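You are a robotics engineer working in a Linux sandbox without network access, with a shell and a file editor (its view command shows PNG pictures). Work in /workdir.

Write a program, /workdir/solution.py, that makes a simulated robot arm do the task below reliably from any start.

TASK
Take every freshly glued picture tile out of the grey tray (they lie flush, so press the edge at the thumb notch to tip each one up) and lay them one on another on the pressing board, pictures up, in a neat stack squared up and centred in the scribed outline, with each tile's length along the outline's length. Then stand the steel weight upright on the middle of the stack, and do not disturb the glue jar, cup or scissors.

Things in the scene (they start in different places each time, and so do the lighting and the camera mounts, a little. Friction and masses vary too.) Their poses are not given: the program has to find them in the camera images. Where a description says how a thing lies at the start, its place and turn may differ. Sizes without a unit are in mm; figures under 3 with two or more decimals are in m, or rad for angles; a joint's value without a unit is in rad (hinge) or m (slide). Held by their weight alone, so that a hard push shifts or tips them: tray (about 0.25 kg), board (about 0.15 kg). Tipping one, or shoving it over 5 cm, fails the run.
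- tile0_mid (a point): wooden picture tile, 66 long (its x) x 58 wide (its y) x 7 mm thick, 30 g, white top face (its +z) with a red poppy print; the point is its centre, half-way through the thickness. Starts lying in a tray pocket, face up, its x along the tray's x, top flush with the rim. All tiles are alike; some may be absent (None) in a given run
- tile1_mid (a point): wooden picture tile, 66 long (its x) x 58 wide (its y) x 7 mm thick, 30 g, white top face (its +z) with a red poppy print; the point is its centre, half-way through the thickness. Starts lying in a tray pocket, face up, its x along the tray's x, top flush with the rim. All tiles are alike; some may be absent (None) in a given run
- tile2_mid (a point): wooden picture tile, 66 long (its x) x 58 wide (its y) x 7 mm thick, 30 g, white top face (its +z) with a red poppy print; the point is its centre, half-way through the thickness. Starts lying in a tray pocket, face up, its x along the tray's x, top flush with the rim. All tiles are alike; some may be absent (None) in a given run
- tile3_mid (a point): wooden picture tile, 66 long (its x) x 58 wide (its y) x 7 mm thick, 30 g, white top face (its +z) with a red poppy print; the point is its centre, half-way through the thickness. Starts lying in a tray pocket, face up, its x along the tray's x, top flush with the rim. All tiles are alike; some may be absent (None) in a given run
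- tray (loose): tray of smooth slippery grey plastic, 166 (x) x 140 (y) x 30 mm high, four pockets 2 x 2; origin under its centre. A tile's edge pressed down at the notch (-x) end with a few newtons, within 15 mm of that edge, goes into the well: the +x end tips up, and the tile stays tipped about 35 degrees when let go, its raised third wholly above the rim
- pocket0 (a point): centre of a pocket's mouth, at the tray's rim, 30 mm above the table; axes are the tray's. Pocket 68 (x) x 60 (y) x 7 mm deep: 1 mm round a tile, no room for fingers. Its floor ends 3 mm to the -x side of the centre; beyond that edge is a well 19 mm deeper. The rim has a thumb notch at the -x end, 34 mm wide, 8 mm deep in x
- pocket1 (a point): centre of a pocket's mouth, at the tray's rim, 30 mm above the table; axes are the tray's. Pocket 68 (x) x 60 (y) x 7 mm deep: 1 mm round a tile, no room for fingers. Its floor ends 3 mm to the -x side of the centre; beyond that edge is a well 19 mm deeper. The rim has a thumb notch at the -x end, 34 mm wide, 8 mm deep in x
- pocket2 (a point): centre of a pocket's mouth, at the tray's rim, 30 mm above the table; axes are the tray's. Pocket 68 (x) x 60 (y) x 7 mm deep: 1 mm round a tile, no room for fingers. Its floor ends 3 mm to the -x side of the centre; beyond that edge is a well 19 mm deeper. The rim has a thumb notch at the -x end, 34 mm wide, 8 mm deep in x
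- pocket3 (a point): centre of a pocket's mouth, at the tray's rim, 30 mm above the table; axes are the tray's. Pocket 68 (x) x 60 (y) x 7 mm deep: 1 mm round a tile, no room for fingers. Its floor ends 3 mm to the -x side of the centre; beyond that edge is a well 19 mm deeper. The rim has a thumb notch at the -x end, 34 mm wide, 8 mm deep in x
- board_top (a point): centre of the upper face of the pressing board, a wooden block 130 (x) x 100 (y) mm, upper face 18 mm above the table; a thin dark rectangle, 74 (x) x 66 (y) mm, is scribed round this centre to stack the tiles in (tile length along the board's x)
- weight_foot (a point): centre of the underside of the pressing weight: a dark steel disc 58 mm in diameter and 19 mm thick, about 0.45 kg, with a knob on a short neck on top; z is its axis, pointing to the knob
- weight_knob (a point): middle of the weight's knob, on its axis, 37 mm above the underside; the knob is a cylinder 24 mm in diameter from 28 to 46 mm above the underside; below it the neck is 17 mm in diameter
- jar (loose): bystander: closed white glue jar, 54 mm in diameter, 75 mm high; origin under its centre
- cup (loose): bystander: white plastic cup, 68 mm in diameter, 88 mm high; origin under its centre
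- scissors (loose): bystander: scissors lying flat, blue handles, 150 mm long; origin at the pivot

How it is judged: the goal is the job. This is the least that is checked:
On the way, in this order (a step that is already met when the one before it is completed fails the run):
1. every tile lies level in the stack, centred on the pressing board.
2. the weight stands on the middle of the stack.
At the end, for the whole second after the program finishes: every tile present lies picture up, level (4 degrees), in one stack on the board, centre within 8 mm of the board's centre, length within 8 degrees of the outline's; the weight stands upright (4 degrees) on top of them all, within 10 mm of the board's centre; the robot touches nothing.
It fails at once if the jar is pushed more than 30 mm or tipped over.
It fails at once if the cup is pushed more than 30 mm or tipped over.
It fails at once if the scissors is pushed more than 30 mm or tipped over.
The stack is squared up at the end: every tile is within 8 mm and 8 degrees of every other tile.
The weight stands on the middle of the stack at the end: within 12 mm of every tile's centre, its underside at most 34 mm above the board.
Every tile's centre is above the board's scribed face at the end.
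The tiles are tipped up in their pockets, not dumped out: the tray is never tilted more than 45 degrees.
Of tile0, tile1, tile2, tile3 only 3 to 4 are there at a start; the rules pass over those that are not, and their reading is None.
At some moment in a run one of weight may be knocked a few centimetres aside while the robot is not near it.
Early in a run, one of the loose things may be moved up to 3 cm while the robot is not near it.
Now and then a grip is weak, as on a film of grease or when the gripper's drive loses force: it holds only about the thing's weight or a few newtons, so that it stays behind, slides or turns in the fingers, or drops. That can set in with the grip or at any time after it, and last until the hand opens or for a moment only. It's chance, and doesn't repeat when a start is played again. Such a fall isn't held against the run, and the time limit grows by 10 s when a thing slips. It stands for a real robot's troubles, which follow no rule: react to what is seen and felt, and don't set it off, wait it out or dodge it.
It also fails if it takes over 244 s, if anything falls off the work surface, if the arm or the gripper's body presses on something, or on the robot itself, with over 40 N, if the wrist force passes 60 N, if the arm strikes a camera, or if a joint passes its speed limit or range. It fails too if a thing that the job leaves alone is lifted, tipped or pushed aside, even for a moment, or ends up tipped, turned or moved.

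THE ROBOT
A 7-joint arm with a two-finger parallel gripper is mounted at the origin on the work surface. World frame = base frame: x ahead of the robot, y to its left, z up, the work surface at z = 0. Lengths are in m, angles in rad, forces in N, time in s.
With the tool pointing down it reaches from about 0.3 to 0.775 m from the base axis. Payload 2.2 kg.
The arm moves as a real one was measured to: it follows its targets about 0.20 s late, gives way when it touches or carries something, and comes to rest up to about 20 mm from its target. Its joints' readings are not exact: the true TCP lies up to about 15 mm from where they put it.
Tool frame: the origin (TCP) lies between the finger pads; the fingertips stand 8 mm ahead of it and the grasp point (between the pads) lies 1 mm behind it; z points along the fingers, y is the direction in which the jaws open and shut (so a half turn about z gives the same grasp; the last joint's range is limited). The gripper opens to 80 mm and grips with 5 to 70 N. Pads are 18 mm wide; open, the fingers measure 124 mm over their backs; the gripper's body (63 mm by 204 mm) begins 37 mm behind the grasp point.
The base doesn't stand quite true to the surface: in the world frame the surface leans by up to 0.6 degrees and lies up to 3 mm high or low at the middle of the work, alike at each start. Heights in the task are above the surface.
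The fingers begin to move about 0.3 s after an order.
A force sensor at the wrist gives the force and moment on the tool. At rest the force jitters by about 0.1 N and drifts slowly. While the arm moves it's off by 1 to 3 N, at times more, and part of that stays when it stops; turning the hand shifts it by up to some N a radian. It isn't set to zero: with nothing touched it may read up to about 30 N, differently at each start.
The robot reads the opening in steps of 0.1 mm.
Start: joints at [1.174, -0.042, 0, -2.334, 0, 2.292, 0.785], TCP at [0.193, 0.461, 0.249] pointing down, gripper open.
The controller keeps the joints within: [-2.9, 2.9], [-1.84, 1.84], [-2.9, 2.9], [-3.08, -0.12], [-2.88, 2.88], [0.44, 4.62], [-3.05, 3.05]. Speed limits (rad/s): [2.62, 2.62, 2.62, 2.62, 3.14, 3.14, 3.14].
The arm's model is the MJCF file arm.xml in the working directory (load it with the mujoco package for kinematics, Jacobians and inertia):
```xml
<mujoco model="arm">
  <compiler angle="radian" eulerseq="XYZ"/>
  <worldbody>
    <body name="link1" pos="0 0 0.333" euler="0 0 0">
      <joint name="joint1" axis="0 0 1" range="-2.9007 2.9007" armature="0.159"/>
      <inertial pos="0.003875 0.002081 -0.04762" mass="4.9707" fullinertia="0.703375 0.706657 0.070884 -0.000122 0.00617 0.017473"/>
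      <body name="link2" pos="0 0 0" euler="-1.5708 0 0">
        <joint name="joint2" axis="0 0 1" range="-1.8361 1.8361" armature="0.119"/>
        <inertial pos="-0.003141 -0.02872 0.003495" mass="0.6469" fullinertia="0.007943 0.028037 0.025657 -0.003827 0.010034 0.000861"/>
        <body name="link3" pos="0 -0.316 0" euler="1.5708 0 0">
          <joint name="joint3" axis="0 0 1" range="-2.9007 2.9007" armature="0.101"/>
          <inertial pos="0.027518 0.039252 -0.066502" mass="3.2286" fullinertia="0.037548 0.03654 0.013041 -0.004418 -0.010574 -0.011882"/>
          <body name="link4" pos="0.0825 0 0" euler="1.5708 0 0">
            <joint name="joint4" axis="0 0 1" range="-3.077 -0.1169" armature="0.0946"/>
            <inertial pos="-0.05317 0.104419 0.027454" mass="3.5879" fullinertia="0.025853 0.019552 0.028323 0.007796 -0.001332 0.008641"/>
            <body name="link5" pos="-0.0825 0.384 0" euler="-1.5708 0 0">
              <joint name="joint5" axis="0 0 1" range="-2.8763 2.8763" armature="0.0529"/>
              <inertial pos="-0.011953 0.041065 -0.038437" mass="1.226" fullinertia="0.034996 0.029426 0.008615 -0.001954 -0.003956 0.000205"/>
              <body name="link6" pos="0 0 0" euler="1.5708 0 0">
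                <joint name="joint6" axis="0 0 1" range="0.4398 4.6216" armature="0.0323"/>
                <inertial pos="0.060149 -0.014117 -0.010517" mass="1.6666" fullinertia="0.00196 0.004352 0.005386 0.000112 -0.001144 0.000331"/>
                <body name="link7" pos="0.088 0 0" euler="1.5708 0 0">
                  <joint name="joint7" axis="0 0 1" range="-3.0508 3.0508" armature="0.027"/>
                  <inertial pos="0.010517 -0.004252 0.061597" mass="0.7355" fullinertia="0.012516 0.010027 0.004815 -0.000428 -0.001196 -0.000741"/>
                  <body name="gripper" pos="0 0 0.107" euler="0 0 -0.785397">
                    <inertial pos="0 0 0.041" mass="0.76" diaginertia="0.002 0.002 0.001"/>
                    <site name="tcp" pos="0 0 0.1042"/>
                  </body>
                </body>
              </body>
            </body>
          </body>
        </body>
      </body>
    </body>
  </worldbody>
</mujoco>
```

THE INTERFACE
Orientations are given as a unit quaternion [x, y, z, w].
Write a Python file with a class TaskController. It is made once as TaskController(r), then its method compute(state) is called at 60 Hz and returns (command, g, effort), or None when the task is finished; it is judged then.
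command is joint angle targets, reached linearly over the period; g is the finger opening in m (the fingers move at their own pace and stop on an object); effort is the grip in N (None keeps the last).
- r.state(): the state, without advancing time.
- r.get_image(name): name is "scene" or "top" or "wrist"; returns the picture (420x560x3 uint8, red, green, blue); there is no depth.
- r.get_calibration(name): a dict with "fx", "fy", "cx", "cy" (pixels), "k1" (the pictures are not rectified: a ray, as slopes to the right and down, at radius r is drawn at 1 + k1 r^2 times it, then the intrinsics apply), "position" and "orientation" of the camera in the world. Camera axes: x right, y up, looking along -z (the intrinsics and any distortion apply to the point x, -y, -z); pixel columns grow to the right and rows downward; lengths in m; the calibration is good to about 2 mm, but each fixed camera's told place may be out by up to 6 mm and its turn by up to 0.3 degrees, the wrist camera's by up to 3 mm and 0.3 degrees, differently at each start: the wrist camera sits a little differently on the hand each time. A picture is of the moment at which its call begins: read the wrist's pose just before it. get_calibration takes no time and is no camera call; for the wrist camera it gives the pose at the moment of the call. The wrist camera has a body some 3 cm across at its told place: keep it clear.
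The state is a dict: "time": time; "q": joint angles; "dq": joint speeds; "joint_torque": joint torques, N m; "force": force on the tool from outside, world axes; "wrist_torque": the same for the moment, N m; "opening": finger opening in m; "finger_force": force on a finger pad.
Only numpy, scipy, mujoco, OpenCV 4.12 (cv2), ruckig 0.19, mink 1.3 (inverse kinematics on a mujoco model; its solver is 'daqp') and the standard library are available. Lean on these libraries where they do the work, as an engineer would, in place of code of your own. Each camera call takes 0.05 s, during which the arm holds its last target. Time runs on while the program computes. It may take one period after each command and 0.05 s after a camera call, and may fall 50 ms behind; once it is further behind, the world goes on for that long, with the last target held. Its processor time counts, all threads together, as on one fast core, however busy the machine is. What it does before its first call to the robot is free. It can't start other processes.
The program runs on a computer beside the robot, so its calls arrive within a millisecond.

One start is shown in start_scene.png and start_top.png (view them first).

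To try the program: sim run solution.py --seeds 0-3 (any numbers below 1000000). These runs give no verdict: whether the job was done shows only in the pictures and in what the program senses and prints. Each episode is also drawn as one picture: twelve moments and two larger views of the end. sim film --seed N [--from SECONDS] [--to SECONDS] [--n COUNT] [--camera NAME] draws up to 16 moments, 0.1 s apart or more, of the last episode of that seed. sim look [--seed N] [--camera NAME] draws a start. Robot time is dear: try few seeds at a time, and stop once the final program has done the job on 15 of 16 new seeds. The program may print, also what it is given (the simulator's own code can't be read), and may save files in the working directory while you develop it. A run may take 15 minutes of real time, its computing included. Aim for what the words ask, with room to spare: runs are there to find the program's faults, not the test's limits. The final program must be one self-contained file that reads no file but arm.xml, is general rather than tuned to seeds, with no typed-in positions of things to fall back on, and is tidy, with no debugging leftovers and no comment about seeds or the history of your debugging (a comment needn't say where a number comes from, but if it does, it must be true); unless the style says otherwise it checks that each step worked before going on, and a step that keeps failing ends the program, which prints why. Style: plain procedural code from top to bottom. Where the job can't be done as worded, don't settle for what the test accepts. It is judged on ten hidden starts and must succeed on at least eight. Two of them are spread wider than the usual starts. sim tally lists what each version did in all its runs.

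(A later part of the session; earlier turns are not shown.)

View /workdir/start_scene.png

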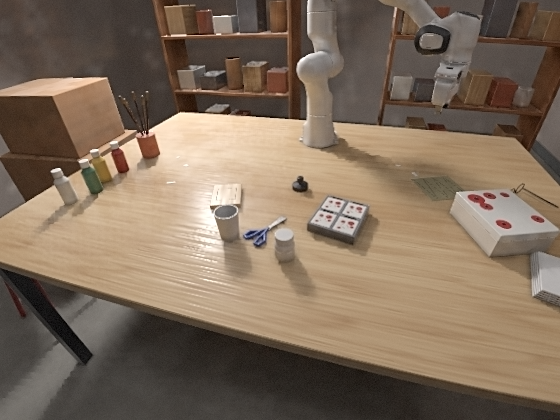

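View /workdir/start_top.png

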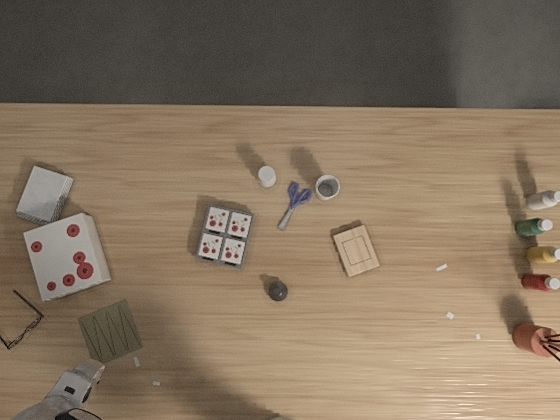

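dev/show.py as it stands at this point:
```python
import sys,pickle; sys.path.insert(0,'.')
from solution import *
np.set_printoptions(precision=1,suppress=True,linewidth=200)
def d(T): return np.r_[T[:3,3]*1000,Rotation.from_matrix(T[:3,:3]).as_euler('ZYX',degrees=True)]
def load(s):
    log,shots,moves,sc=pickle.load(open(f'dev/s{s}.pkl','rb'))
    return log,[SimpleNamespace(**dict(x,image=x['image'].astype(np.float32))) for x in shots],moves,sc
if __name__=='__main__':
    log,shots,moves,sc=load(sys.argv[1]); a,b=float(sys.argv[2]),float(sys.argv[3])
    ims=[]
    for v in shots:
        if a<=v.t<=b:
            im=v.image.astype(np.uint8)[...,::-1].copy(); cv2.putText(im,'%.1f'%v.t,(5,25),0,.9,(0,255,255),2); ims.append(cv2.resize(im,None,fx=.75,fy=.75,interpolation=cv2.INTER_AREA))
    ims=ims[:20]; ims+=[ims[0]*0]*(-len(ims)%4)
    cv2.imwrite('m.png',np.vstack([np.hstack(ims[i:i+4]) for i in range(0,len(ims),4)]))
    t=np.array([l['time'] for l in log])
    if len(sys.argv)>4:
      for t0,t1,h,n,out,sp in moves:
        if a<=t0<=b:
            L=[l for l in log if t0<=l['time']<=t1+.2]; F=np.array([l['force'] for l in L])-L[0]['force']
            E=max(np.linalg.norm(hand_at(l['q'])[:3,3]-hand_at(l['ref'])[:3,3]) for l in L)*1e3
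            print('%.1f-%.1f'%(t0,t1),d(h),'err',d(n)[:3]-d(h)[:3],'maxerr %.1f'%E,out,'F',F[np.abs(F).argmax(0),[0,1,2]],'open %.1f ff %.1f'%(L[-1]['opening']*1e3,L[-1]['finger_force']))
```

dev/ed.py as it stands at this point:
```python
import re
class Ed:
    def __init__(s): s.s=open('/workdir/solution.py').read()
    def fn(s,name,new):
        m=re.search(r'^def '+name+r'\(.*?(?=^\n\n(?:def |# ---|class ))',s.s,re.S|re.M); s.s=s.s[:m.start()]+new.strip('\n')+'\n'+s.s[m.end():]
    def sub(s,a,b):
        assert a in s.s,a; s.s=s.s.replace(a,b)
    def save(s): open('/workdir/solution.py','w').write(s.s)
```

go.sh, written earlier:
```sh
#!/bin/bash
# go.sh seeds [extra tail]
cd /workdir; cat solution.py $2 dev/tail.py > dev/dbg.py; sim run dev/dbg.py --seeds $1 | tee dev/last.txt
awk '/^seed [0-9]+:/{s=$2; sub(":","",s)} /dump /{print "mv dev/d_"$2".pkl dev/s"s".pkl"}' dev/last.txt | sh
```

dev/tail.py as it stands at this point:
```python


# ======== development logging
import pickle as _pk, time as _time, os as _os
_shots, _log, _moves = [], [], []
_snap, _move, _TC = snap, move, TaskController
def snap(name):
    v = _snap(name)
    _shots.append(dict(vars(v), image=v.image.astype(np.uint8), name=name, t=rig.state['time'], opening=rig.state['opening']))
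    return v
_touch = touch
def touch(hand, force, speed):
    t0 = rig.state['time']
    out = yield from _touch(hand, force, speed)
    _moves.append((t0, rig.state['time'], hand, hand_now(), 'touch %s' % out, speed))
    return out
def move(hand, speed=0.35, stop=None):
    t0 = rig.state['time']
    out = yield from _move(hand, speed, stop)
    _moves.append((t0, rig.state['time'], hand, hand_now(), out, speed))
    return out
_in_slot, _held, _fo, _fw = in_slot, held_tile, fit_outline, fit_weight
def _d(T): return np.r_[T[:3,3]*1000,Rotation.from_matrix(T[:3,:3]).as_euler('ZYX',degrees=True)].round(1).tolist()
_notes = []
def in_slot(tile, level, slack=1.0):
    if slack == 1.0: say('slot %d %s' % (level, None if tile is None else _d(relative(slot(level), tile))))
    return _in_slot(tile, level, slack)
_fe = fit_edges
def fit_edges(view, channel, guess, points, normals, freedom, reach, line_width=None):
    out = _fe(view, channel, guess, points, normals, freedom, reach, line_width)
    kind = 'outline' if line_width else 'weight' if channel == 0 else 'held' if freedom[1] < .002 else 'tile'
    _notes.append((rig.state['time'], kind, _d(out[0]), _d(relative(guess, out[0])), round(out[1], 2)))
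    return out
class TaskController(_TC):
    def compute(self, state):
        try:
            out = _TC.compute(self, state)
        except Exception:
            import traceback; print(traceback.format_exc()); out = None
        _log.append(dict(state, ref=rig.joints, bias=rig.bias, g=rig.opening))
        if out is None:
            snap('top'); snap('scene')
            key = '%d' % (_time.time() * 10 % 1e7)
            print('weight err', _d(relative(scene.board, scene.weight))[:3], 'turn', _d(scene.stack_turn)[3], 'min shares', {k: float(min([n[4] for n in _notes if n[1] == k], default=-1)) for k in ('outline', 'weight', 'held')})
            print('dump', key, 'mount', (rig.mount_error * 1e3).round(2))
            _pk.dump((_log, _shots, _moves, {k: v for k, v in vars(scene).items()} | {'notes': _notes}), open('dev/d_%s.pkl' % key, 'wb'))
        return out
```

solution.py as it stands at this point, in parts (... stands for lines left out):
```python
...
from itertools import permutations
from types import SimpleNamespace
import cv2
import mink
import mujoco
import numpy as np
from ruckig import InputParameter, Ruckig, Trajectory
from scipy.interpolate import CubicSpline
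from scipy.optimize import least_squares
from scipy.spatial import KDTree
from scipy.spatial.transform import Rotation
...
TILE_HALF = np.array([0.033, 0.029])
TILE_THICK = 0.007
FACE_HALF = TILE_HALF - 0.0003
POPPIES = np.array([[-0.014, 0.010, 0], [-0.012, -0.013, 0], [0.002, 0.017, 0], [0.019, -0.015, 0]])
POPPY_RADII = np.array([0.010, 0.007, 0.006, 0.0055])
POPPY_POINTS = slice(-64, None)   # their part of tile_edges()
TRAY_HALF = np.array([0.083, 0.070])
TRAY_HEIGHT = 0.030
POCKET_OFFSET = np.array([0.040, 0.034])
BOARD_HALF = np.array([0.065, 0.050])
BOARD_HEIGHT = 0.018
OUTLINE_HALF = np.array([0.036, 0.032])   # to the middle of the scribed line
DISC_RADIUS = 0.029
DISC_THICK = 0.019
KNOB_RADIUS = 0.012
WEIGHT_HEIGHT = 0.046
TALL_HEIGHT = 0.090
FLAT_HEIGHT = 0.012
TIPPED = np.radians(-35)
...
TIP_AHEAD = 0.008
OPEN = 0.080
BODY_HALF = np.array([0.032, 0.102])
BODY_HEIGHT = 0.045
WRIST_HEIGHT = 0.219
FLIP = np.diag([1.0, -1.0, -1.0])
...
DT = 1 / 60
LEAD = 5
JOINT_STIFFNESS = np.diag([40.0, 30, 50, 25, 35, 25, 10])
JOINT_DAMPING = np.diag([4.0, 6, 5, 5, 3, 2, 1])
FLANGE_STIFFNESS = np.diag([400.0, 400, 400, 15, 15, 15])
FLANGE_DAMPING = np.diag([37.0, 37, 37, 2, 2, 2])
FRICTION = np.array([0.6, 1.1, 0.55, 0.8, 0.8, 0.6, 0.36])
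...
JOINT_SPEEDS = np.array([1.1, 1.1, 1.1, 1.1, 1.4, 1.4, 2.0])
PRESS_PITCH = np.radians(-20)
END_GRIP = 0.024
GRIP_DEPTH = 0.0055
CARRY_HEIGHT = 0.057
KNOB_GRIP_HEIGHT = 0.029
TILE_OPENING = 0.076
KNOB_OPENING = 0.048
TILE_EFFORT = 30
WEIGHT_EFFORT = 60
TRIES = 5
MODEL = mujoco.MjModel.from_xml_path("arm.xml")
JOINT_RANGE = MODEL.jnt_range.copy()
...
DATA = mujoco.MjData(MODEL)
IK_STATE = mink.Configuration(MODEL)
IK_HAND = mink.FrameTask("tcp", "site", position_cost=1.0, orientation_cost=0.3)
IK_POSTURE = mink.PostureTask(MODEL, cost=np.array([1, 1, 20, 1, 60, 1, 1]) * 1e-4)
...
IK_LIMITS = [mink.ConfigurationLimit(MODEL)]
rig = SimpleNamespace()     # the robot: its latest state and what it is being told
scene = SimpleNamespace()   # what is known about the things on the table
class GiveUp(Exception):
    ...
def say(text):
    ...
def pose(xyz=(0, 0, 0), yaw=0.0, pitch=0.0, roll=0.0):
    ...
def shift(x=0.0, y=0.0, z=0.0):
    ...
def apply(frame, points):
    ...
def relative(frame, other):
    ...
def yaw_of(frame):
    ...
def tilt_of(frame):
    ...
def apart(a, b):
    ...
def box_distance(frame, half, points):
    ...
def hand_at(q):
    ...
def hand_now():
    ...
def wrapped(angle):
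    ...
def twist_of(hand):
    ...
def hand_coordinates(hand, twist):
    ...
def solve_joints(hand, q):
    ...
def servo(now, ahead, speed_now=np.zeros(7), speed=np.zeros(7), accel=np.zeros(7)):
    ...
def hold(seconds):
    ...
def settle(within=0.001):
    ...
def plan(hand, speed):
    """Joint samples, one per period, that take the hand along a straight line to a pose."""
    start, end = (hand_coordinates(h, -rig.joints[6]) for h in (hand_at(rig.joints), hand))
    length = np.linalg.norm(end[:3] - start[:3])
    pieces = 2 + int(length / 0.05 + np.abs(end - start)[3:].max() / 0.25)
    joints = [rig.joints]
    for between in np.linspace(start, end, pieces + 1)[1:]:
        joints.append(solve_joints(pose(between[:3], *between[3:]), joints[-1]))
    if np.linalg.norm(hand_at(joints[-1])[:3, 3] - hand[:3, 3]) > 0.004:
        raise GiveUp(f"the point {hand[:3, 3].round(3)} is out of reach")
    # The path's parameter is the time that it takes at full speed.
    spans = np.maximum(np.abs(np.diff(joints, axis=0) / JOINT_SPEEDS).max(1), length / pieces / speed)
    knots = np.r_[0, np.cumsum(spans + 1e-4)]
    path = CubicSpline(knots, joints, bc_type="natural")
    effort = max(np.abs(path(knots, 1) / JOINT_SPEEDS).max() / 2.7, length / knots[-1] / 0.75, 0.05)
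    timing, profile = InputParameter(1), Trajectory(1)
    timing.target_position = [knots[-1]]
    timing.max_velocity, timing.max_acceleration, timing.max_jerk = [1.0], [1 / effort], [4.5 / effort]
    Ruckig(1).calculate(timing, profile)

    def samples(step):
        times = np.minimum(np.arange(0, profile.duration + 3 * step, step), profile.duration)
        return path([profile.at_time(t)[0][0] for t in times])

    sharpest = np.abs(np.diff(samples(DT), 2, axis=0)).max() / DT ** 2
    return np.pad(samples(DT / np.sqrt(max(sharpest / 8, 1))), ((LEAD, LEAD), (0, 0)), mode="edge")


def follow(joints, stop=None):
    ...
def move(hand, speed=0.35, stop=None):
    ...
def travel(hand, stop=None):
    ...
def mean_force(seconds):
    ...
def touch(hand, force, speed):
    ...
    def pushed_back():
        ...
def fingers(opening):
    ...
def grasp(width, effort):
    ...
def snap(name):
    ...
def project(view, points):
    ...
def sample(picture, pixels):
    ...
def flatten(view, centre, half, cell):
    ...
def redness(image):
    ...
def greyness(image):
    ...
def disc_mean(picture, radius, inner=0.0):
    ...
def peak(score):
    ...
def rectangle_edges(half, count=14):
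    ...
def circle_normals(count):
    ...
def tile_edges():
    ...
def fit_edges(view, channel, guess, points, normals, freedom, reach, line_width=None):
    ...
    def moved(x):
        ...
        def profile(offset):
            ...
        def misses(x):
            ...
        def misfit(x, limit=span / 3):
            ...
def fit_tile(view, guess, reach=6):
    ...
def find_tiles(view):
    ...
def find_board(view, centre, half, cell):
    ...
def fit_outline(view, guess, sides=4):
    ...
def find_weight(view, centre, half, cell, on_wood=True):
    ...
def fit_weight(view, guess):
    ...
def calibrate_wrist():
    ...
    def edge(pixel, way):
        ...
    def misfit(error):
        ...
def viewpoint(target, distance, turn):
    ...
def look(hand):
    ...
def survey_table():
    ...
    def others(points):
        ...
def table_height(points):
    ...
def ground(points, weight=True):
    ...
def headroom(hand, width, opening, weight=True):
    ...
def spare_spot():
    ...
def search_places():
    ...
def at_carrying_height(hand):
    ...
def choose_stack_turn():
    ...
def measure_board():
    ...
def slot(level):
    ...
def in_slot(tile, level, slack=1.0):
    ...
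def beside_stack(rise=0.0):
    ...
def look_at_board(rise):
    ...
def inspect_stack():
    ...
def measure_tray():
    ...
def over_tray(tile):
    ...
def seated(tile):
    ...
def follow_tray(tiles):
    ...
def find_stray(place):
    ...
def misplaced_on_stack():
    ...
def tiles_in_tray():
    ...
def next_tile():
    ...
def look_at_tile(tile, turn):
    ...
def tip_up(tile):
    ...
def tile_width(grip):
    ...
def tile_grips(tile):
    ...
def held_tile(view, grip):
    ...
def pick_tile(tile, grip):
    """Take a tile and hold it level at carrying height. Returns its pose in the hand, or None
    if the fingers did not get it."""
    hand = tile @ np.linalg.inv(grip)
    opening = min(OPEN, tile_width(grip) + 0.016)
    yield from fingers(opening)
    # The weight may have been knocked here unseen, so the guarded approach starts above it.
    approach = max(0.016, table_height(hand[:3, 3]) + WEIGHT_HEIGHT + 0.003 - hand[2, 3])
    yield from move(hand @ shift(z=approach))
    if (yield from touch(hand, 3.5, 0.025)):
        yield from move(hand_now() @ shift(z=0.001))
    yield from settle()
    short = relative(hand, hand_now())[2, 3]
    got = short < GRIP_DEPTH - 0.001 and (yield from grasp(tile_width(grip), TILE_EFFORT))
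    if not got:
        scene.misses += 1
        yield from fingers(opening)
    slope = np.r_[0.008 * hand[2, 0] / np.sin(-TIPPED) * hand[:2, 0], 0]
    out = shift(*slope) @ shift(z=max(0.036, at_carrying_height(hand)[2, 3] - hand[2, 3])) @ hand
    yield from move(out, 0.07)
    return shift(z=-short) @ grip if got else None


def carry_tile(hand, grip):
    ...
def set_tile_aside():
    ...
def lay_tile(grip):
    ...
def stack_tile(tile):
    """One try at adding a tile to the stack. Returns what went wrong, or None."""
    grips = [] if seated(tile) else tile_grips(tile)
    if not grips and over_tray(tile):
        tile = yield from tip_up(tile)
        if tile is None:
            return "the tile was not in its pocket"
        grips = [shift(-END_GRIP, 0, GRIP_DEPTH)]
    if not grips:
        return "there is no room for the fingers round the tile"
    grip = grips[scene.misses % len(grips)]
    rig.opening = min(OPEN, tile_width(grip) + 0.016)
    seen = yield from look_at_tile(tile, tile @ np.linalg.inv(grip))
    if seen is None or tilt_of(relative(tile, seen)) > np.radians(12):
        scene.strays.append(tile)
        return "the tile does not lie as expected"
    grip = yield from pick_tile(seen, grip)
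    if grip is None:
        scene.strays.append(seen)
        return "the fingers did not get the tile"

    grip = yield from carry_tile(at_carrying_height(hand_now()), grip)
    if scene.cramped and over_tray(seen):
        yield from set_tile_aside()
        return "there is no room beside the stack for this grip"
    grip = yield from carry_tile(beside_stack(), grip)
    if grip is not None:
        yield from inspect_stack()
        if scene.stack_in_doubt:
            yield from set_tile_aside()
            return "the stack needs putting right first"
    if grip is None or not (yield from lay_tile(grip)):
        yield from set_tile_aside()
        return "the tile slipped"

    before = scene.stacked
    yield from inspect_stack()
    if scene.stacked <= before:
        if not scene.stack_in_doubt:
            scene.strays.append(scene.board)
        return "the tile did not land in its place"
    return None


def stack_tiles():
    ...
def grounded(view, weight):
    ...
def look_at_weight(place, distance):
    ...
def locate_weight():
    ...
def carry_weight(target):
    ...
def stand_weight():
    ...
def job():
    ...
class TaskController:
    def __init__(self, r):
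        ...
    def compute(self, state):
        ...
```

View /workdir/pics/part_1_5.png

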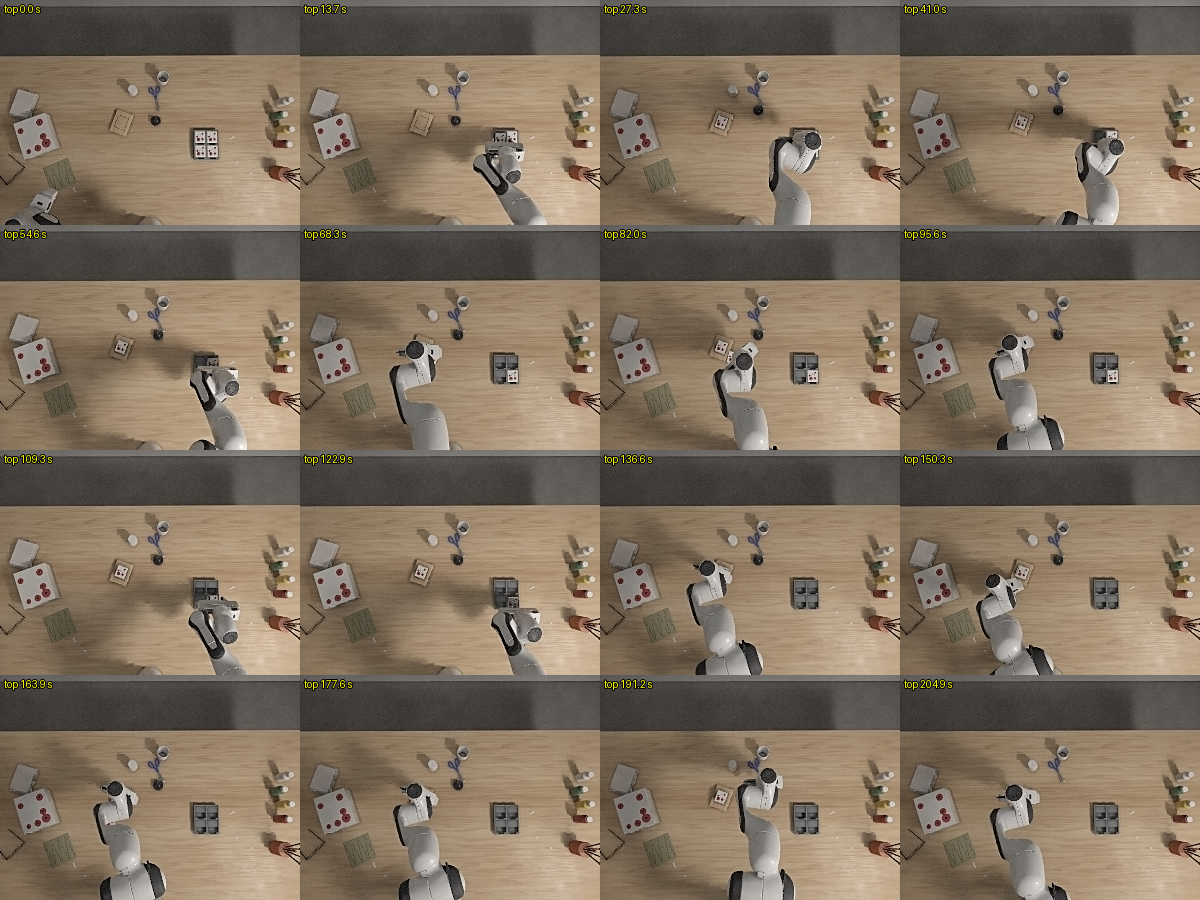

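```bash
cd /workdir && sim film --seed 5 --from 14 --to 29 --n 16 --camera top; python dev/show.py 5 10 30 m
```

```bash
cd /workdir && ls -t pics | head -3
```

```text
picture: /workdir/pics/part_2_5.png
10.7-11.6 [ 480.2 -294.7   49.5   -0.2  -20.     0. ] err [-0.2  0.   0.7] maxerr 2.3 False F [ 2.  -1.2 -4.1] open 0.5 ff 0.0
11.6-12.8 [ 438.9 -302.1   63.4   -0.2  -35.    -0. ] err [-0.8 -0.5  0.8] maxerr 2.1 False F [-1.3 -0.7 -0.9] open 73.9 ff 0.0
12.9-14.1 [ 514.  -292.5   56.3    0.9  -35.9   -4.5] err [ 0.8  0.6 -1.1] maxerr 2.0 False F [-1.5 -0.7 -1.1] open 74.0 ff 0.0
14.1-15.6 [ 523.3 -293.6   43.4    0.9  -35.9   -4.5] err [ 0.1  0.2 -0.3] maxerr 1.5 touch False F [-0.5  0.6  0.6] open 74.0 ff 0.0
16.2-17.2 [ 530.  -293.5   79.4    0.9  -35.9   -4.5] err [-0.1 -0.   0.6] maxerr 1.5 False F [-0.7 -0.4 -1.4] open 57.3 ff 30.0
17.2-18.6 [ 529.8 -293.5   61.7    0.9    0.     0. ] err [0.6 1.1 1.4] maxerr 3.6 False F [ 2.6 -0.8  1.1] open 57.3 ff 30.0
18.6-20.8 [574.3 187.4  59.1 -20.3  -0.   -0. ] err [ 0.1  0.8 -0.4] maxerr 2.3 False F [-1.  -1.6 -1. ] open 57.3 ff 30.0
20.8-20.8 [574.3 187.4  59.1 -20.3  -0.   -0. ] err [ 0.1  0.8 -0.4] maxerr 0.9 False F [-0.2 -0.3 -0.5] open 57.3 ff 30.0
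20.8-21.9 [622.5 143.7  33.1 -20.   -1.   -0.1] err [ 0.4 -0.4 -0.6] maxerr 0.9 False F [ 0.8  1.4 -0.8] open 57.3 ff 30.0
21.9-22.9 [622.7 143.4  21.1 -20.   -2.5  -0.2] err [0.  0.4 5. ] maxerr 0.9 touch True F [-1.4  0.6  4.1] open 57.3 ff 30.0
22.9-23.2 [622.7 143.8  26.6 -20.   -1.9  -0.2] err [ 0.  -0.4 -0.3] maxerr 0.5 False F [ 1.5  0.7 -2.9] open 57.3 ff 30.0
23.7-24.5 [622.5 143.7  59.9 -20.    0.    0. ] err [ 0.9 -0.   0.5] maxerr 1.2 False F [ 0.7 -0.7  0.9] open 72.1 ff 0.0
24.5-25.5 [573.8 191.   59.9 -19.9  -0.   -0. ] err [-0.6  0.4  0.4] maxerr 1.6 False F [ 1.1 -1.5  0.8] open 72.1 ff 0.0
25.5-28.0 [ 460.6 -336.2  180.    -0.2    0.     0. ] err [-0.5 -0.9 -0.2] maxerr 1.8 False F [-1.1  2.  -1.6] open 72.1 ff 0.0
28.0-29.8 [ 372.5 -307.5   78.    -0.5  -20.     0. ] err [-0.6  0.3  0.7] maxerr 3.1 False F [-2.4  0.8 -1. ] open 0.5 ff 0.0
29.9-31.0 [ 405.5 -292.8   43.1   -0.3  -20.     0. ] err [ 0.6  0.1 -0.5] maxerr 1.1 False F [1.1 0.9 0.9] open 0.5 ff 0.0
```

```text
part_2_5.png
part_1_5.png
film_23_61.png
```

View /workdir/pics/part_2_5.png

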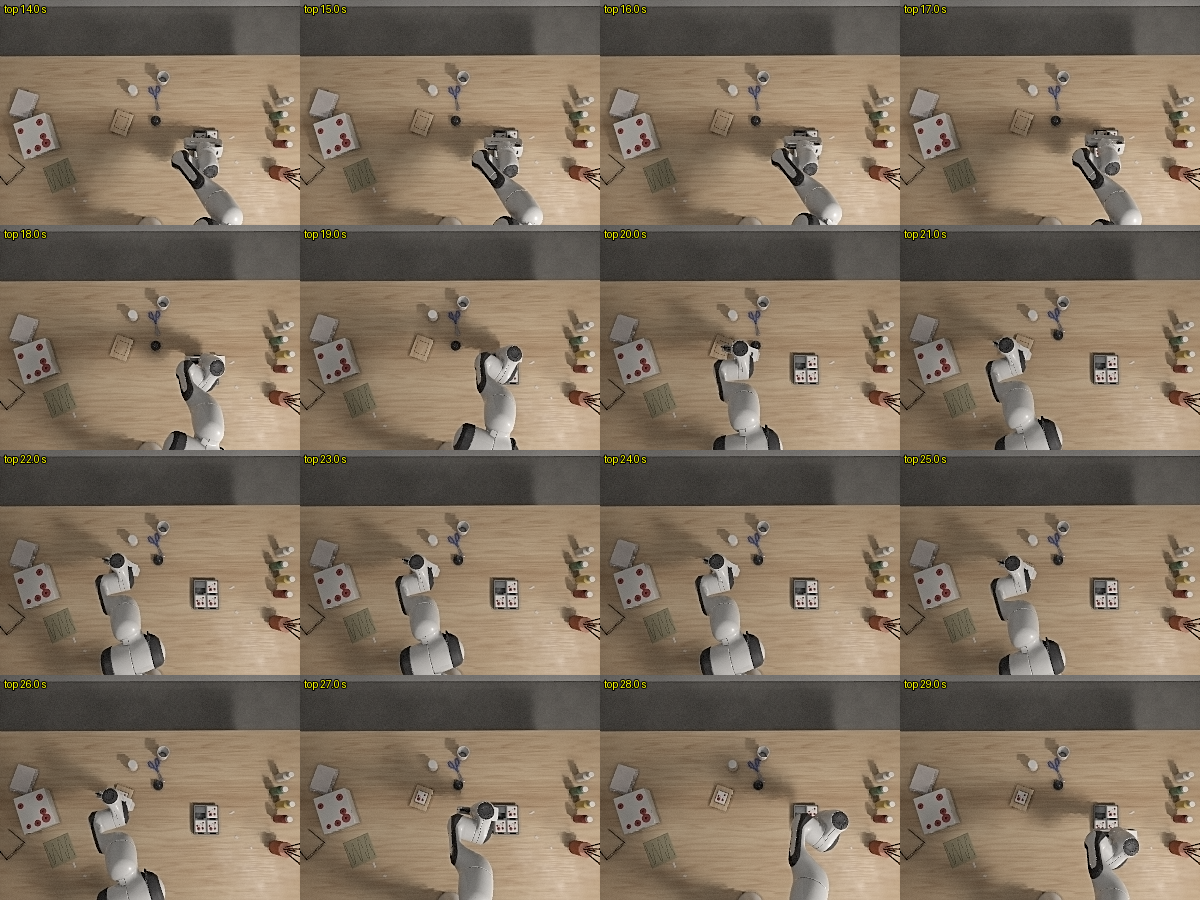

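```bash
cd /workdir && cat > dev/shift.py <<'E'
import sys; sys.path.insert(0,'dev')
from show import *
for s in sys.argv[1:]:
    log,shots,moves,sc=load(s)
    print('seed',s)
    tray=sc['tray']
    for v in shots:
        if v.name!='wrist' or v.hand[2,3]<0.15 or apart(v.hand,tray)>0.1: continue
        scene.tray=tray
        ts=[t for t in find_tiles(v) if seated(t)]
        if ts:
            out=[]
            for t in ts:
                r=relative(tray,t); p=np.sign(r[:2,3])*POCKET_OFFSET
                out.append(np.r_[(r[:2,3]-p)*1e3,np.degrees(yaw_of(r))])
            print('  %.1f'%v.t,len(ts),np.mean(out,0))
    print('  board',[(round(n[0]),n[2][0],n[2][1],n[2][3]) for n in sc.get('notes',[]) if n[1]=='outline' and n[4]>.8][::2])
E
python dev/shift.py 61 1 21 30 2 4 6 17 74 91 115 8 22
```

```bash
cd /workdir && cat > dev/diff2.py <<'E'
import sys; sys.path.insert(0,'dev')
from show import *
ims=[]
for s in sys.argv[1:]:
    log,shots,moves,sc=load(s)
    tops=[v for v in shots if v.name=='top']
    a,b=(flatten(v,[0.65,0,0.02],(0.26,0.42),0.0015)[0][::-1,::-1] for v in (tops[0],tops[-1]))
    ga,gb=a.mean(-1),b.mean(-1)
    im=np.dstack([ga,ga,gb]).clip(0,255).astype(np.uint8)
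    cv2.putText(im,s,(5,25),0,.9,(0,255,255),2); ims.append(im)
ims+=[ims[0]*0]*(-len(ims)%3)
cv2.imwrite('m.png',np.vstack([np.hstack(ims[i:i+3]) for i in range(0,len(ims),3)]))
E
python dev/diff2.py 61 21 30 2 4 6 17 74 91 115 1 8
```

View /workdir/m.png

```text
seed 61
  5.3 3 [-2.4 -6.8 -0.2]
  6.3 3 [-3.2 -8.  -0.3]
  7.4 3 [-2.2 -5.5 -0.2]
  47.1 2 [-1.3 -5.5 -0.5]
  60.9 1 [-0.5 -6.9 -0.4]
  96.0 1 [-0.8 -6.  -0.4]
  board [(3, 677.5, 164.1, 20.9), (45, 678.5, 163.4, 21.6), (94, 678.7, 163.5, 21.7), (133, 678.7, 163.5, 21.6)]
seed 1
  5.5 3 [1.9 1.8 0.1]
  7.1 3 [ 0.3 -0.1  0. ]
  board []
seed 21
  6.0 4 [  5.8 -11.7  -1.5]
  7.0 4 [  4.5 -12.3  -1.4]
  28.6 3 [  4.5 -10.4  -0.8]
  49.2 2 [ 5. -9. -1.]
  69.9 1 [ 6.1 -8.3 -0.2]
  board [(4, 631.3, -218.5, -17.2), (27, 633.5, -213.7, -16.7), (43, 633.5, -213.7, -16.7), (47, 633.6, -213.6, -16.7), (63, 633.5, -213.6, -16.7), (68, 633.6, -213.6, -16.8), (84, 633.5, -213.5, -16.8), (89, 633.6, -213.6, -16.7)]
seed 30
  5.9 4 [ -1.7 -17.   -2. ]
  6.9 4 [ -2.1 -17.1  -2. ]
  32.7 3 [ -1.3 -15.   -0.9]
  57.9 2 [  0.5 -14.   -0.9]
  164.0 1 [  1.9 -11.8  -0.5]
  board [(4, 683.3, -213.2, -3.4), (30, 684.8, -209.0, -2.9), (47, 684.8, -209.0, -3.0), (55, 684.9, -209.0, -3.0), (73, 685.0, -209.0, -2.9), (81, 685.1, -209.0, -2.8), (90, 684.9, -209.0, -3.1), (106, 684.8, -208.9, -3.0), (112, 685.1, -209.0, -2.8), (121, 684.9, -209.0, -3.0), (137, 685.0, -209.0, -2.7), (144, 684.9, -208.9, -2.9), (153, 685.0, -209.0, -2.7), (159, 684.9, -208.9, -2.8), (178, 685.3, -209.0, -2.6), (186, 685.1, -209.0, -2.8)]
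seed 2
  6.1 4 [  5.4 -13.5  -0.8]
  7.1 4 [  4.6 -13.3  -0.7]
  32.2 3 [  5.2 -12.2  -0.4]
  53.8 2 [  5.8 -11.1  -0.7]
  70.8 1 [  8.1 -12.7  -0.5]
  85.9 1 [  6.3 -10.2  -0.4]
  board [(4, 457.6, -298.0, 15.9), (27, 459.9, -293.2, 16.2), (47, 459.9, -293.3, 16.2), (52, 459.9, -293.3, 16.4), (79, 459.8, -293.2, 16.3), (84, 459.8, -293.2, 16.2), (111, 459.7, -293.2, 16.2), (124, 459.0, -294.8, 16.2), (139, 459.5, -293.4, 16.4), (155, 459.6, -293.3, 16.5), (160, 459.6, -293.2, 16.3), (169, 459.6, -293.2, 16.3), (174, 459.8, -293.1, 16.2), (183, 459.8, -293.2, 16.2), (184, 459.1, -294.8, 16.1), (189, 459.7, -293.2, 16.2)]
seed 4
  6.9 3 [ 3.8 -9.8 -0.5]
  7.8 3 [  4.2 -11.1  -0.5]
  8.6 3 [  3.3 -10.   -0.4]
  23.2 2 [  4.2 -11.9   0.3]
  50.2 1 [ 4.9 -7.5 -0.7]
  123.4 1 [ 4.2 -6.2 -0.3]
  board [(4, 633.2, -325.5, -14.3), (42, 627.6, -306.1, -13.9), (48, 627.5, -305.2, -13.9), (60, 627.4, -305.2, -13.9), (100, 629.8, -297.7, -14.4), (105, 629.8, -296.9, -14.1), (115, 629.8, -296.9, -14.1), (121, 629.9, -297.0, -14.0), (142, 630.0, -296.8, -14.0)]
seed 6
  5.9 2 [  0.5 -15.3  -0.7]
  6.8 3 [  0.1 -17.6  -0.7]
  7.8 3 [ -0.2 -16.2  -0.6]
  29.7 2 [  1.4 -14.2  -0.9]
  53.9 1 [  2.2 -11.8  -0.4]
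  board [(4, 649.6, -216.6, -7.2), (27, 651.7, -212.0, -6.8), (46, 651.7, -212.1, -6.8), (51, 651.7, -212.0, -6.9), (68, 651.7, -212.0, -6.9), (81, 651.7, -212.0, -6.9), (86, 651.7, -212.0, -6.9), (100, 651.7, -211.9, -6.9), (111, 651.7, -211.9, -6.8)]
seed 17
  8.1 4 [  4.6 -11.6  -0.8]
  9.3 4 [  4.1 -12.4  -0.9]
  30.7 3 [  4.8 -11.   -0.4]
  52.4 2 [  5.7 -10.1  -0.6]
  73.9 1 [ 6.9 -8.4 -0.3]
  board [(6, 441.3, -327.0, 5.7), (29, 443.6, -322.8, 6.0), (45, 443.5, -322.8, 5.9), (50, 443.6, -322.8, 6.0), (67, 443.5, -322.8, 6.0), (72, 443.6, -322.6, 5.9), (88, 443.5, -322.6, 6.0), (93, 443.6, -322.6, 6.0)]
seed 74
  5.1 3 [-4.1 -8.3 -1.3]
  6.2 3 [-4.2 -9.4 -1.4]
  7.2 3 [-3.9 -7.7 -1.3]
  29.5 2 [-2.8 -8.1 -0.5]
  50.1 1 [-1.9 -8.3 -0.3]
  board [(3, 421.5, -155.1, 4.6), (28, 423.2, -150.2, 5.2), (48, 423.3, -150.2, 5.0), (70, 423.5, -150.1, 5.0)]
seed 91
  5.8 3 [ -1.2 -11.5  -1.3]
  6.8 3 [ -1.8 -13.2  -1.4]
  7.8 3 [ -1.9 -11.6  -1.2]
  29.0 2 [ -0.2 -10.5  -1.3]
  52.0 1 [ 0.5 -9.2 -0.4]
  board [(4, 626.7, -246.3, 5.7), (27, 627.9, -241.7, 6.0), (50, 628.3, -241.7, 6.1), (73, 628.2, -241.7, 6.1)]
seed 115
  5.0 4 [-1.4 -4.7 -0.2]
  6.4 4 [-1.4 -3.8 -0.2]
  46.2 3 [-1.  -4.  -0.4]
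  72.5 2 [-0.9 -4.3 -0.3]
  114.5 1 [-0.7 -4.7 -0.3]
  board [(3, 632.5, 262.5, -3.7), (42, 631.3, 266.4, -3.4), (68, 631.4, 266.4, -3.4), (110, 631.4, 266.4, -3.4), (136, 631.4, 266.4, -3.4)]
seed 8
  5.8 3 [  1.3 -14.9  -1.1]
  6.8 3 [  1.1 -16.3  -1.3]
  7.8 3 [  1.1 -14.7  -1.1]
  28.5 2 [  1.8 -13.2  -0.3]
  49.5 1 [  2.9 -11.9  -0.3]
  board [(4, 594.3, -202.7, -5.4), (27, 596.2, -197.9, -5.0), (48, 596.2, -197.9, -5.0), (75, 596.2, -197.8, -5.0)]
seed 22
  5.1 4 [ -0.8 -12.   -0.9]
  6.1 4 [ -0.9 -12.2  -0.8]
  67.7 3 [ -0.3 -11.2  -0.6]
  91.6 2 [ -0.3 -10.4  -1. ]
  115.5 1 [ 0.7 -9.5 -0.4]
  board [(3, 675.7, 132.8, 16.1), (26, 664.5, 149.9, 16.5), (63, 664.6, 149.9, 16.4), (90, 664.9, 150.1, 16.7), (114, 664.9, 150.0, 16.6), (137, 664.8, 150.1, 16.6)]
```

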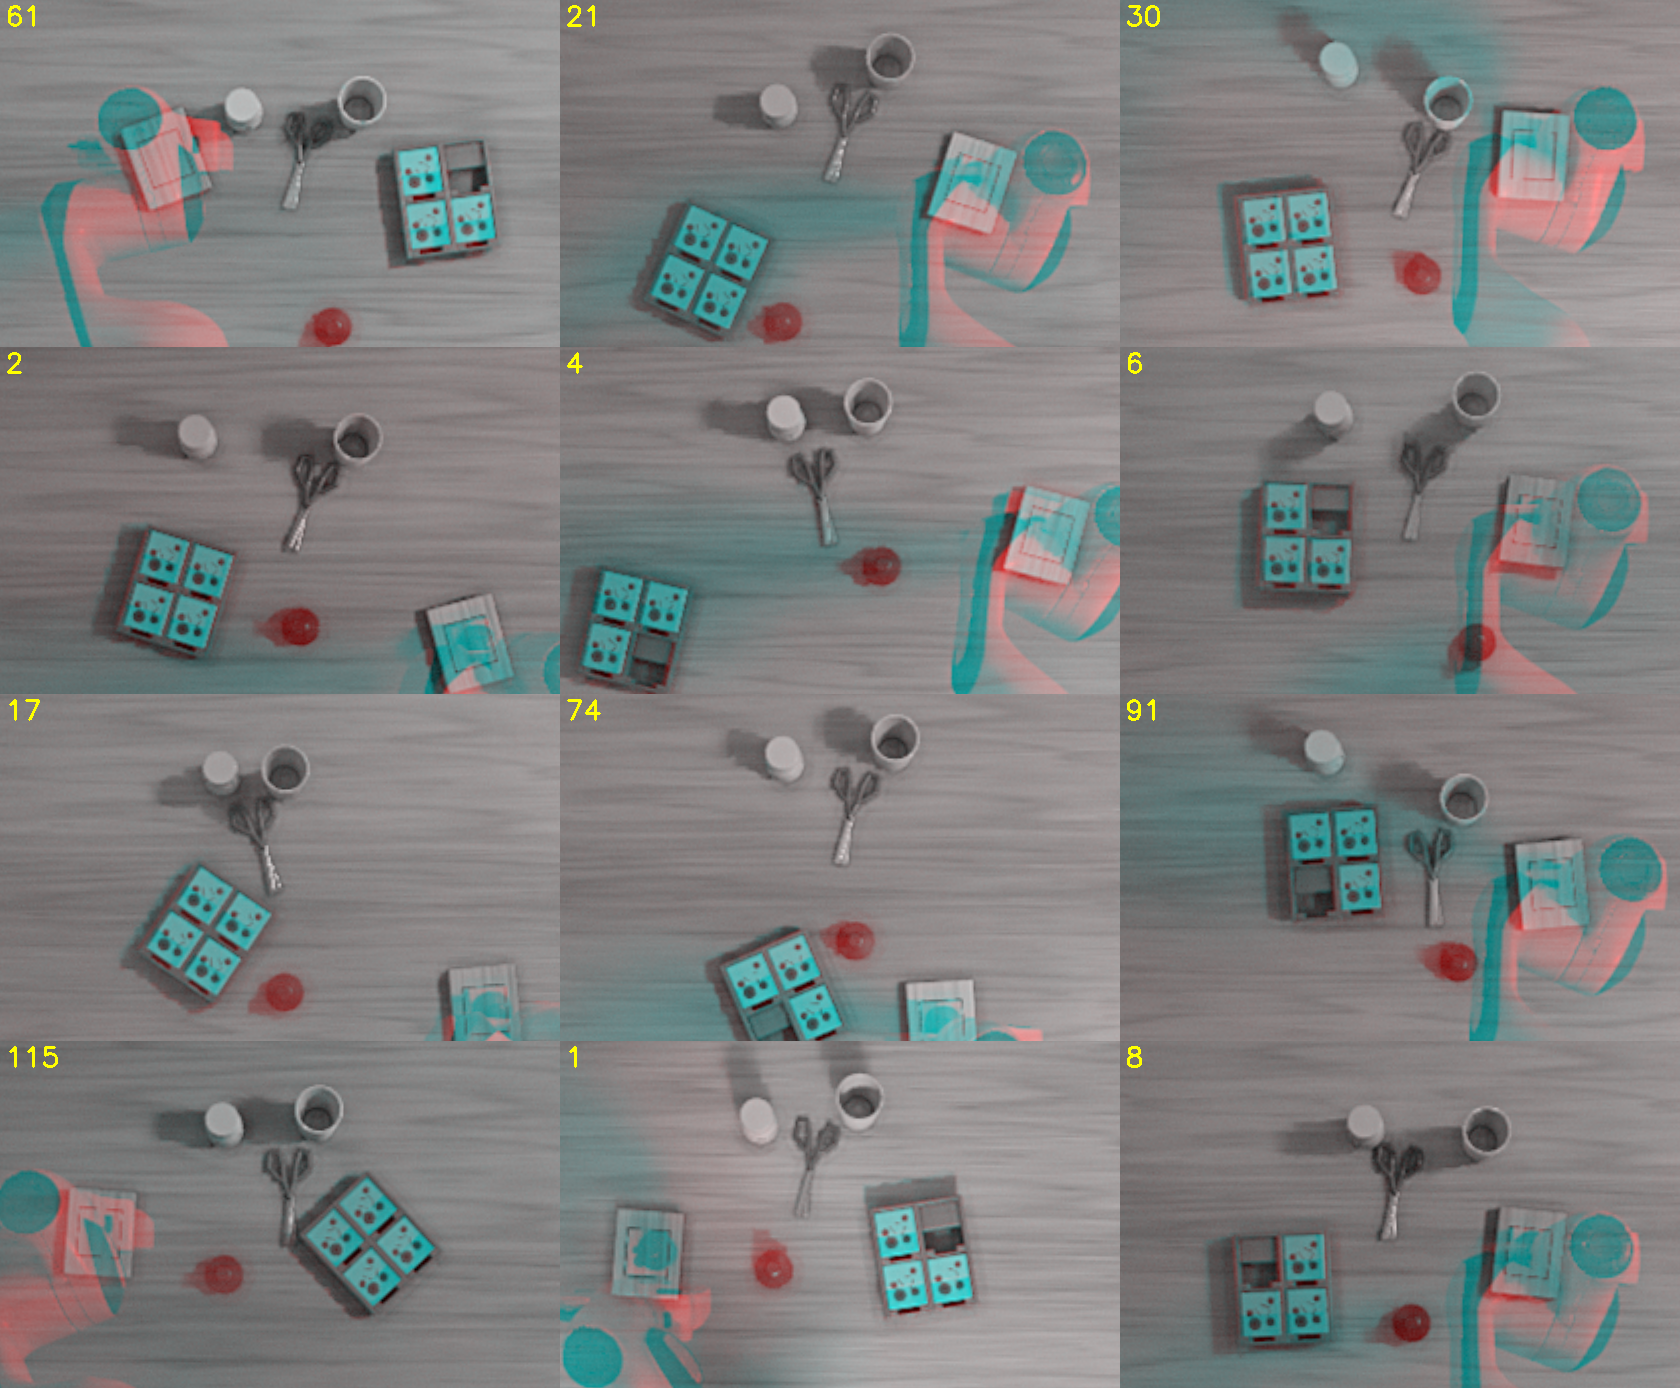

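```bash
cd /workdir && python - <<'E'
import sys; sys.path.insert(0,'dev')
from ed import Ed
e=Ed()
e.sub('''    yield from move(hand @ shift(z=approach))
    if (yield from touch(hand, 3.5, 0.025)):''','''    yield from move(hand @ shift(z=approach))
    yield from settle()
    # A last look centres the jaws, which would otherwise drag the tray along as they shut.
    freedom = np.array([0.005, 0.005, 0.005, 0.01, 0.01, 0.02])
    closer, share = fit_edges(snap("wrist"), 2, tile, *tile_edges(), freedom, 14)
    if share > 0.55:
        hand = hand @ shift(y=relative(hand, closer @ np.linalg.inv(grip))[1, 3])
    if (yield from touch(hand, 3.5, 0.025)):''')
e.sub('''    if scene.cramped and over_tray(seen):''','''    if grip is not None and scene.cramped and over_tray(seen):''')
e.sub('''    effort = max(np.abs(path(knots, 1)''','''    ramp = max(np.abs(path(knots, 1)''')
e.sub('''[1.0], [1 / effort], [4.5 / effort]''','''[1.0], [1 / ramp], [4.5 / ramp]''')
e.save()
s=open('dev/tail.py').read()
s=s.replace("    _notes.append((rig.state['time'], kind","    if freedom[0] == .005: say('last look %s share %.2f' % (_d(relative(guess, out[0])), out[1]))\n    _notes.append((rig.state['time'], kind")
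open('dev/tail.py','w').write(s)
E
python dev/show.py 4 60 101 m | cut -c1-170; dev/go.sh 21,17; sim tally | tail -3
```

```text
61.1-62.0 [ 597.7 -268.9   99.2  -13.9    0.     0. ] err [-0.1  0.1  0.4] maxerr 0.7 False F [ 0.7 -1.1 -1.4] open 80.0 ff 0.0
62.0-63.1 [ 599.4 -276.6  196.     0.     0.     0. ] err [-0.4  0.1  0.7] maxerr 1.7 False F [-1.   0.8  2. ] open 80.0 ff 0.0
63.1-64.3 [ 592.6 -310.    96.9  -15.4    1.2    3. ] err [ 0.3 -0.1 -0.7] maxerr 1.3 False F [0.7 1.4 2.1] open 74.0 ff 0.0
64.3-65.3 [ 626.  -306.9   38.4  -14.8   -1.7   -1.5] err [ 0.5  0.3 -0.6] maxerr 0.9 False F [-0.8  1.  -1.4] open 74.0 ff 0.0
65.4-66.4 [ 626.4 -307.4   22.4  -14.8   -1.7   -1.5] err [ 0.4 -0.5  1.3] maxerr 1.7 False F [-5.7  3.4 16.8] open 74.0 ff 1.8
67.8-68.8 [ 626.8 -307.5   59.8  -14.8   -1.7   -1.5] err [ 1.1  2.1 -6.9] maxerr 11.1 False F [ 1.3  2.5 -8.3] open 57.7 ff 30.0
68.8-69.4 [ 627.9 -305.4   59.8  -14.6    0.     0. ] err [-0.2 -0.3 -1. ] maxerr 7.3 False F [-0.5 -0.6  0.5] open 57.7 ff 30.0
69.4-70.4 [ 597.3 -268.8   59.8  -13.9   -0.    -0. ] err [-0.4  0.6  0.8] maxerr 2.5 False F [-1.  -1.1 -0.8] open 57.7 ff 30.0
70.4-71.4 [ 597.3 -268.8  119.8  -13.9   -6.9   -0. ] err [-0.6  0.   0.4] maxerr 1.1 False F [-1.2  0.5  1.7] open 57.7 ff 30.0
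71.4-72.2 [ 596.7 -268.8  109.6  -13.9    0.     0. ] err [0.6 0.3 0. ] maxerr 1.4 False F [-0.8  0.8 -0.5] open 57.7 ff 30.0
72.2-73.5 [ 480.  -240.   109.3  -26.6   14.3    0. ] err [-0.9  0.2  1.3] maxerr 3.0 False F [1.6 1.6 0.8] open 57.7 ff 30.0
73.5-74.3 [ 480.  -240.    72.3  -26.6   14.3    0. ] err [ 0.1 -0.2 -0.5] maxerr 1.9 False F [-0.7 -0.4  1.5] open 57.7 ff 30.0
74.4-76.7 [ 488.9 -244.5    8.3  -26.6   14.3    0. ] err [-0.3  0.2  3.5] maxerr 1.4 True F [-1.   1.1  6.4] open 57.7 ff 30.0
77.2-78.1 [ 488.3 -244.1   51.5  -26.6   14.4    0. ] err [-0.1  0.1  0.8] maxerr 2.1 False F [-0.6 -0.7  1.2] open 80.0 ff 0.0
78.1-79.6 [ 629.  -313.6  196.     0.     0.     0. ] err [ 0.4 -0.7  0. ] maxerr 2.0 False F [-1.9  1.1 -1.5] open 80.0 ff 0.0
79.6-81.1 [ 454.  -241.    70.9  -26.9   -0.8   -2. ] err [-0.6  0.6  1.6] maxerr 2.8 False F [-1.8  1.4 -1.8] open 74.0 ff 0.0
81.1-82.2 [ 491.3 -242.7   18.8  -26.3   -1.4   -1.3] err [ 0.3 -0.3 -1.4] maxerr 2.3 False F [ 0.9 -0.7 -1.2] open 74.0 ff 0.0
82.9-83.9 [ 491.5 -243.2    2.8  -26.3   -1.4   -1.3] err [0.7 0.2 0.9] maxerr 1.3 True F [-6.4  2.2 13.4] open 74.0 ff 0.0
83.9-84.2 [ 492.2 -243.     4.6  -26.3   -1.4   -1.3] err [ 0.1 -0.1  0.1] maxerr 0.4 False F [ 2.3 -0.7 -5. ] open 74.0 ff 0.0
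84.8-86.1 [ 491.8 -243.4   59.4  -26.3   -1.4   -1.3] err [-0.1  0.1  0.5] maxerr 1.1 False F [-0.6 -0.6 -1.2] open 46.0 ff 0.0
86.1-86.7 [ 491.7 -243.2   59.4  -26.3    0.     0. ] err [-0.3 -0.2  0.2] maxerr 0.9 False F [-0.4 -0.3  0.4] open 46.0 ff 0.0
87.5-88.4 [ 491.6 -243.4   99.2  -26.4    0.     0. ] err [-0.2  0.1  0.5] maxerr 1.4 False F [ 0.6 -0.4 -1.2] open 80.0 ff 0.0
88.4-89.5 [ 493.6 -249.8  196.     0.     0.     0. ] err [-0.7 -0.1  0.7] maxerr 1.8 False F [-1.2 -1.5  2. ] open 80.0 ff 0.0
89.5-90.8 [ 455.  -235.3   71.   -26.7   -1.4   -1.5] err [ 0.   0.6 -0.4] maxerr 1.0 False F [ 1.   1.2 -1.9] open 74.0 ff 0.0
90.8-91.8 [ 492.1 -241.4   18.8  -26.4   -1.4   -1.2] err [ 0.3 -0.2 -1.1] maxerr 1.7 False F [-1.1 -0.6 -1.1] open 74.0 ff 0.0
92.4-93.4 [ 492.3 -241.9    2.8  -26.4   -1.4   -1.2] err [ 0.4 -0.2  0.7] maxerr 1.1 False F [-6.1  2.1 16.5] open 74.0 ff 2.0
94.0-95.3 [ 492.6 -242.1   59.4  -26.4   -1.4   -1.2] err [-0.2  0.1  0.7] maxerr 5.1 False F [-1.6 -2.2 -4.3] open 57.7 ff 30.0
95.3-95.9 [ 492.4 -242.    59.4  -26.4    0.     0. ] err [-0.4  0.   0.5] maxerr 1.4 False F [ 1.  -0.6  0.8] open 57.7 ff 30.0
96.0-97.2 [ 597.3 -270.5   59.8  -14.5   -0.    -0. ] err [ 1.  -0.2 -0.8] maxerr 1.8 False F [-1.3 -1.2  0.9] open 57.7 ff 30.0
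97.2-98.4 [ 615.3 -310.8  158.7  -14.5    0.     0. ] err [-0.5  0.1  0.6] maxerr 2.4 False F [-1.  -0.7  1.6] open 57.7 ff 30.0
98.4-99.5 [ 596.5 -264.6  118.5  -14.7   -6.9   -0. ] err [-0.6  0.4  0.5] maxerr 1.7 False F [-1.  -0.9 -1.2] open 57.7 ff 30.0
99.5-100.7 [ 630.2 -297.5   30.9  -14.4   -1.5   -0. ] err [ 1.  -0.2 -1.7] maxerr 3.1 False F [1.  1.5 1.6] open 57.7 ff 30.0
seed 21: ran (112.52 s, 1.6 s of it while the program computed)
  peaks (forces smoothed over 0.04 s; joint_speed as a share of its limit): {'wrist_N': 5.96, 'joint_speed': 0.45}
  printed:
      15.5 s  last look [2.2, -1.7, 0.3, -0.2, 0.7, 0.1] share 0.86
      27.4 s  slot 1 [1.5, 0.9, 0.4, -0.3, -1.3, -1.9]
      27.4 s  1 of 4 tiles stacked
      37.9 s  last look [1.8, -1.5, -0.2, 0.1, 0.4, 0.3] share 0.90
      50.0 s  slot 2 [1.2, 1.5, -0.2, -0.3, -1.4, -1.6]
      50.0 s  2 of 4 tiles stacked
      60.0 s  last look [1.7, -1.7, -0.2, 0.2, 0.6, 0.1] share 0.91
      72.1 s  slot 3 [0.8, 1.6, 0.2, -0.1, -1.5, -1.3]
      72.1 s  3 of 4 tiles stacked
      82.0 s  last look [1.6, -1.5, -0.1, 0.1, 0.4, 0.3] share 0.94
      93.9 s  slot 4 [1.9, 1.6, 0.1, -0.2, -1.5, -1.4]
      93.9 s  4 of 4 tiles stacked
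     110.8 s  done: the weight stands on the stack
    weight err [-1.2, -2.6, 28.0] turn 0.0 min shares {'outline': 0.86, 'weight': 0.79, 'held': 0.83}
    dump 2167857 mount [-0.24  0.86  0.34]
seed 17: ran (113.99 s, 1.48 s of it while the program computed)
  peaks (forces smoothed over 0.04 s; joint_speed as a share of its limit): {'wrist_N': 6.36, 'joint_speed': 0.43}
  printed:
      17.7 s  last look [1.5, -1.6, 0.1, 0.0, 0.2, -0.1] share 0.80
      29.6 s  slot 1 [1.1, 1.3, 0.4, 0.0, -0.7, -2.1]
      29.6 s  1 of 4 tiles stacked
      39.7 s  last look [2.2, -1.3, 0.4, -0.1, 1.0, -0.1] share 0.90
      51.8 s  slot 2 [1.4, 1.3, 0.0, -0.1, -0.4, -1.7]
      51.8 s  2 of 4 tiles stacked
      61.7 s  last look [1.2, -1.5, -0.1, 0.1, 0.4, 0.1] share 0.81
      73.7 s  slot 3 [1.6, 1.8, 0.2, -0.0, -0.9, -1.7]
      73.7 s  3 of 4 tiles stacked
      83.7 s  last look [2.0, -1.2, 0.3, -0.3, 1.0, 0.1] share 0.78
      96.4 s  slot 4 [1.2, 1.4, 0.4, 0.1, -0.9, -1.6]
      96.4 s  4 of 4 tiles stacked
     112.4 s  done: the weight stands on the stack
    weight err [-1.9, -2.1, 28.0] turn 0.0 min shares {'outline': 0.98, 'weight': 0.88, 'held': 0.74}
    dump 2167871 mount [0.28 1.17 1.65]
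seed 17 drawn, picture: /workdir/pics/film_25_17.png
seed 21 drawn, picture: /workdir/pics/film_25_21.png
2 run
version 9, dev/dbg.py: 1 runs, on seeds 61; peak wrist force 6 N, highest fall 5 mm, largest shift of a thing to be left alone 2 mm
version 10, dev/dbg.py: 2 runs, on seeds 17,21; peak wrist force 6 N, highest fall 1 mm, largest shift of a thing to be left alone 4 mm
The program as it stands hasn't run.
```

```bash
cd /workdir && python dev/shift.py 21 17 | grep -v board; python - <<'E'
import sys; sys.path.insert(0,'dev')
from show import *
import matplotlib; matplotlib.use('Agg'); import matplotlib.pyplot as P
log,shots,moves,sc=load(21)
t=np.array([l['time'] for l in log]); F=np.array([l['force'] for l in log]); m=(t>8.5)&(t<20)
f,a=P.subplots(4,1,figsize=(14,11),sharex=True)
a[0].plot(t[m],F[m]-F[m][0]); a[0].legend('xyz')
H=np.array([hand_at(l['q'])[:3,3]-hand_at(l['ref'])[:3,3] for l in log])*1e3
a[1].plot(t[m],H[m]); a[2].plot(t[m],[l['opening'] for l,k in zip(log,m) if k]);a[3].plot(t[m],[hand_at(l['q'])[2,3] for l,k in zip(log,m) if k])
for x in a:x.grid()
P.savefig('m.png')
E
```

```text
seed 21
  6.0 4 [ 6.8 -9.3 -0.5]
  7.2 4 [ 4.9 -8.3 -0.4]
  29.5 3 [ 5.4 -7.9 -0.2]
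  52.1 2 [ 5.8 -7.4 -0.2]
  74.1 1 [ 6.3 -6.8 -0.2]
seed 17
  7.8 4 [ 4.5 -9.8 -0.7]
  9.2 4 [ 3.2 -9.3 -0.7]
  31.8 3 [ 3.8 -8.4 -0.3]
  53.9 2 [ 4.8 -7.9 -0.4]
  75.9 1 [ 6.3 -6.7 -0.3]
Traceback (most recent call last):
  File "<stdin>", line 3, in <module>
ModuleNotFoundError: No module named 'matplotlib'
```

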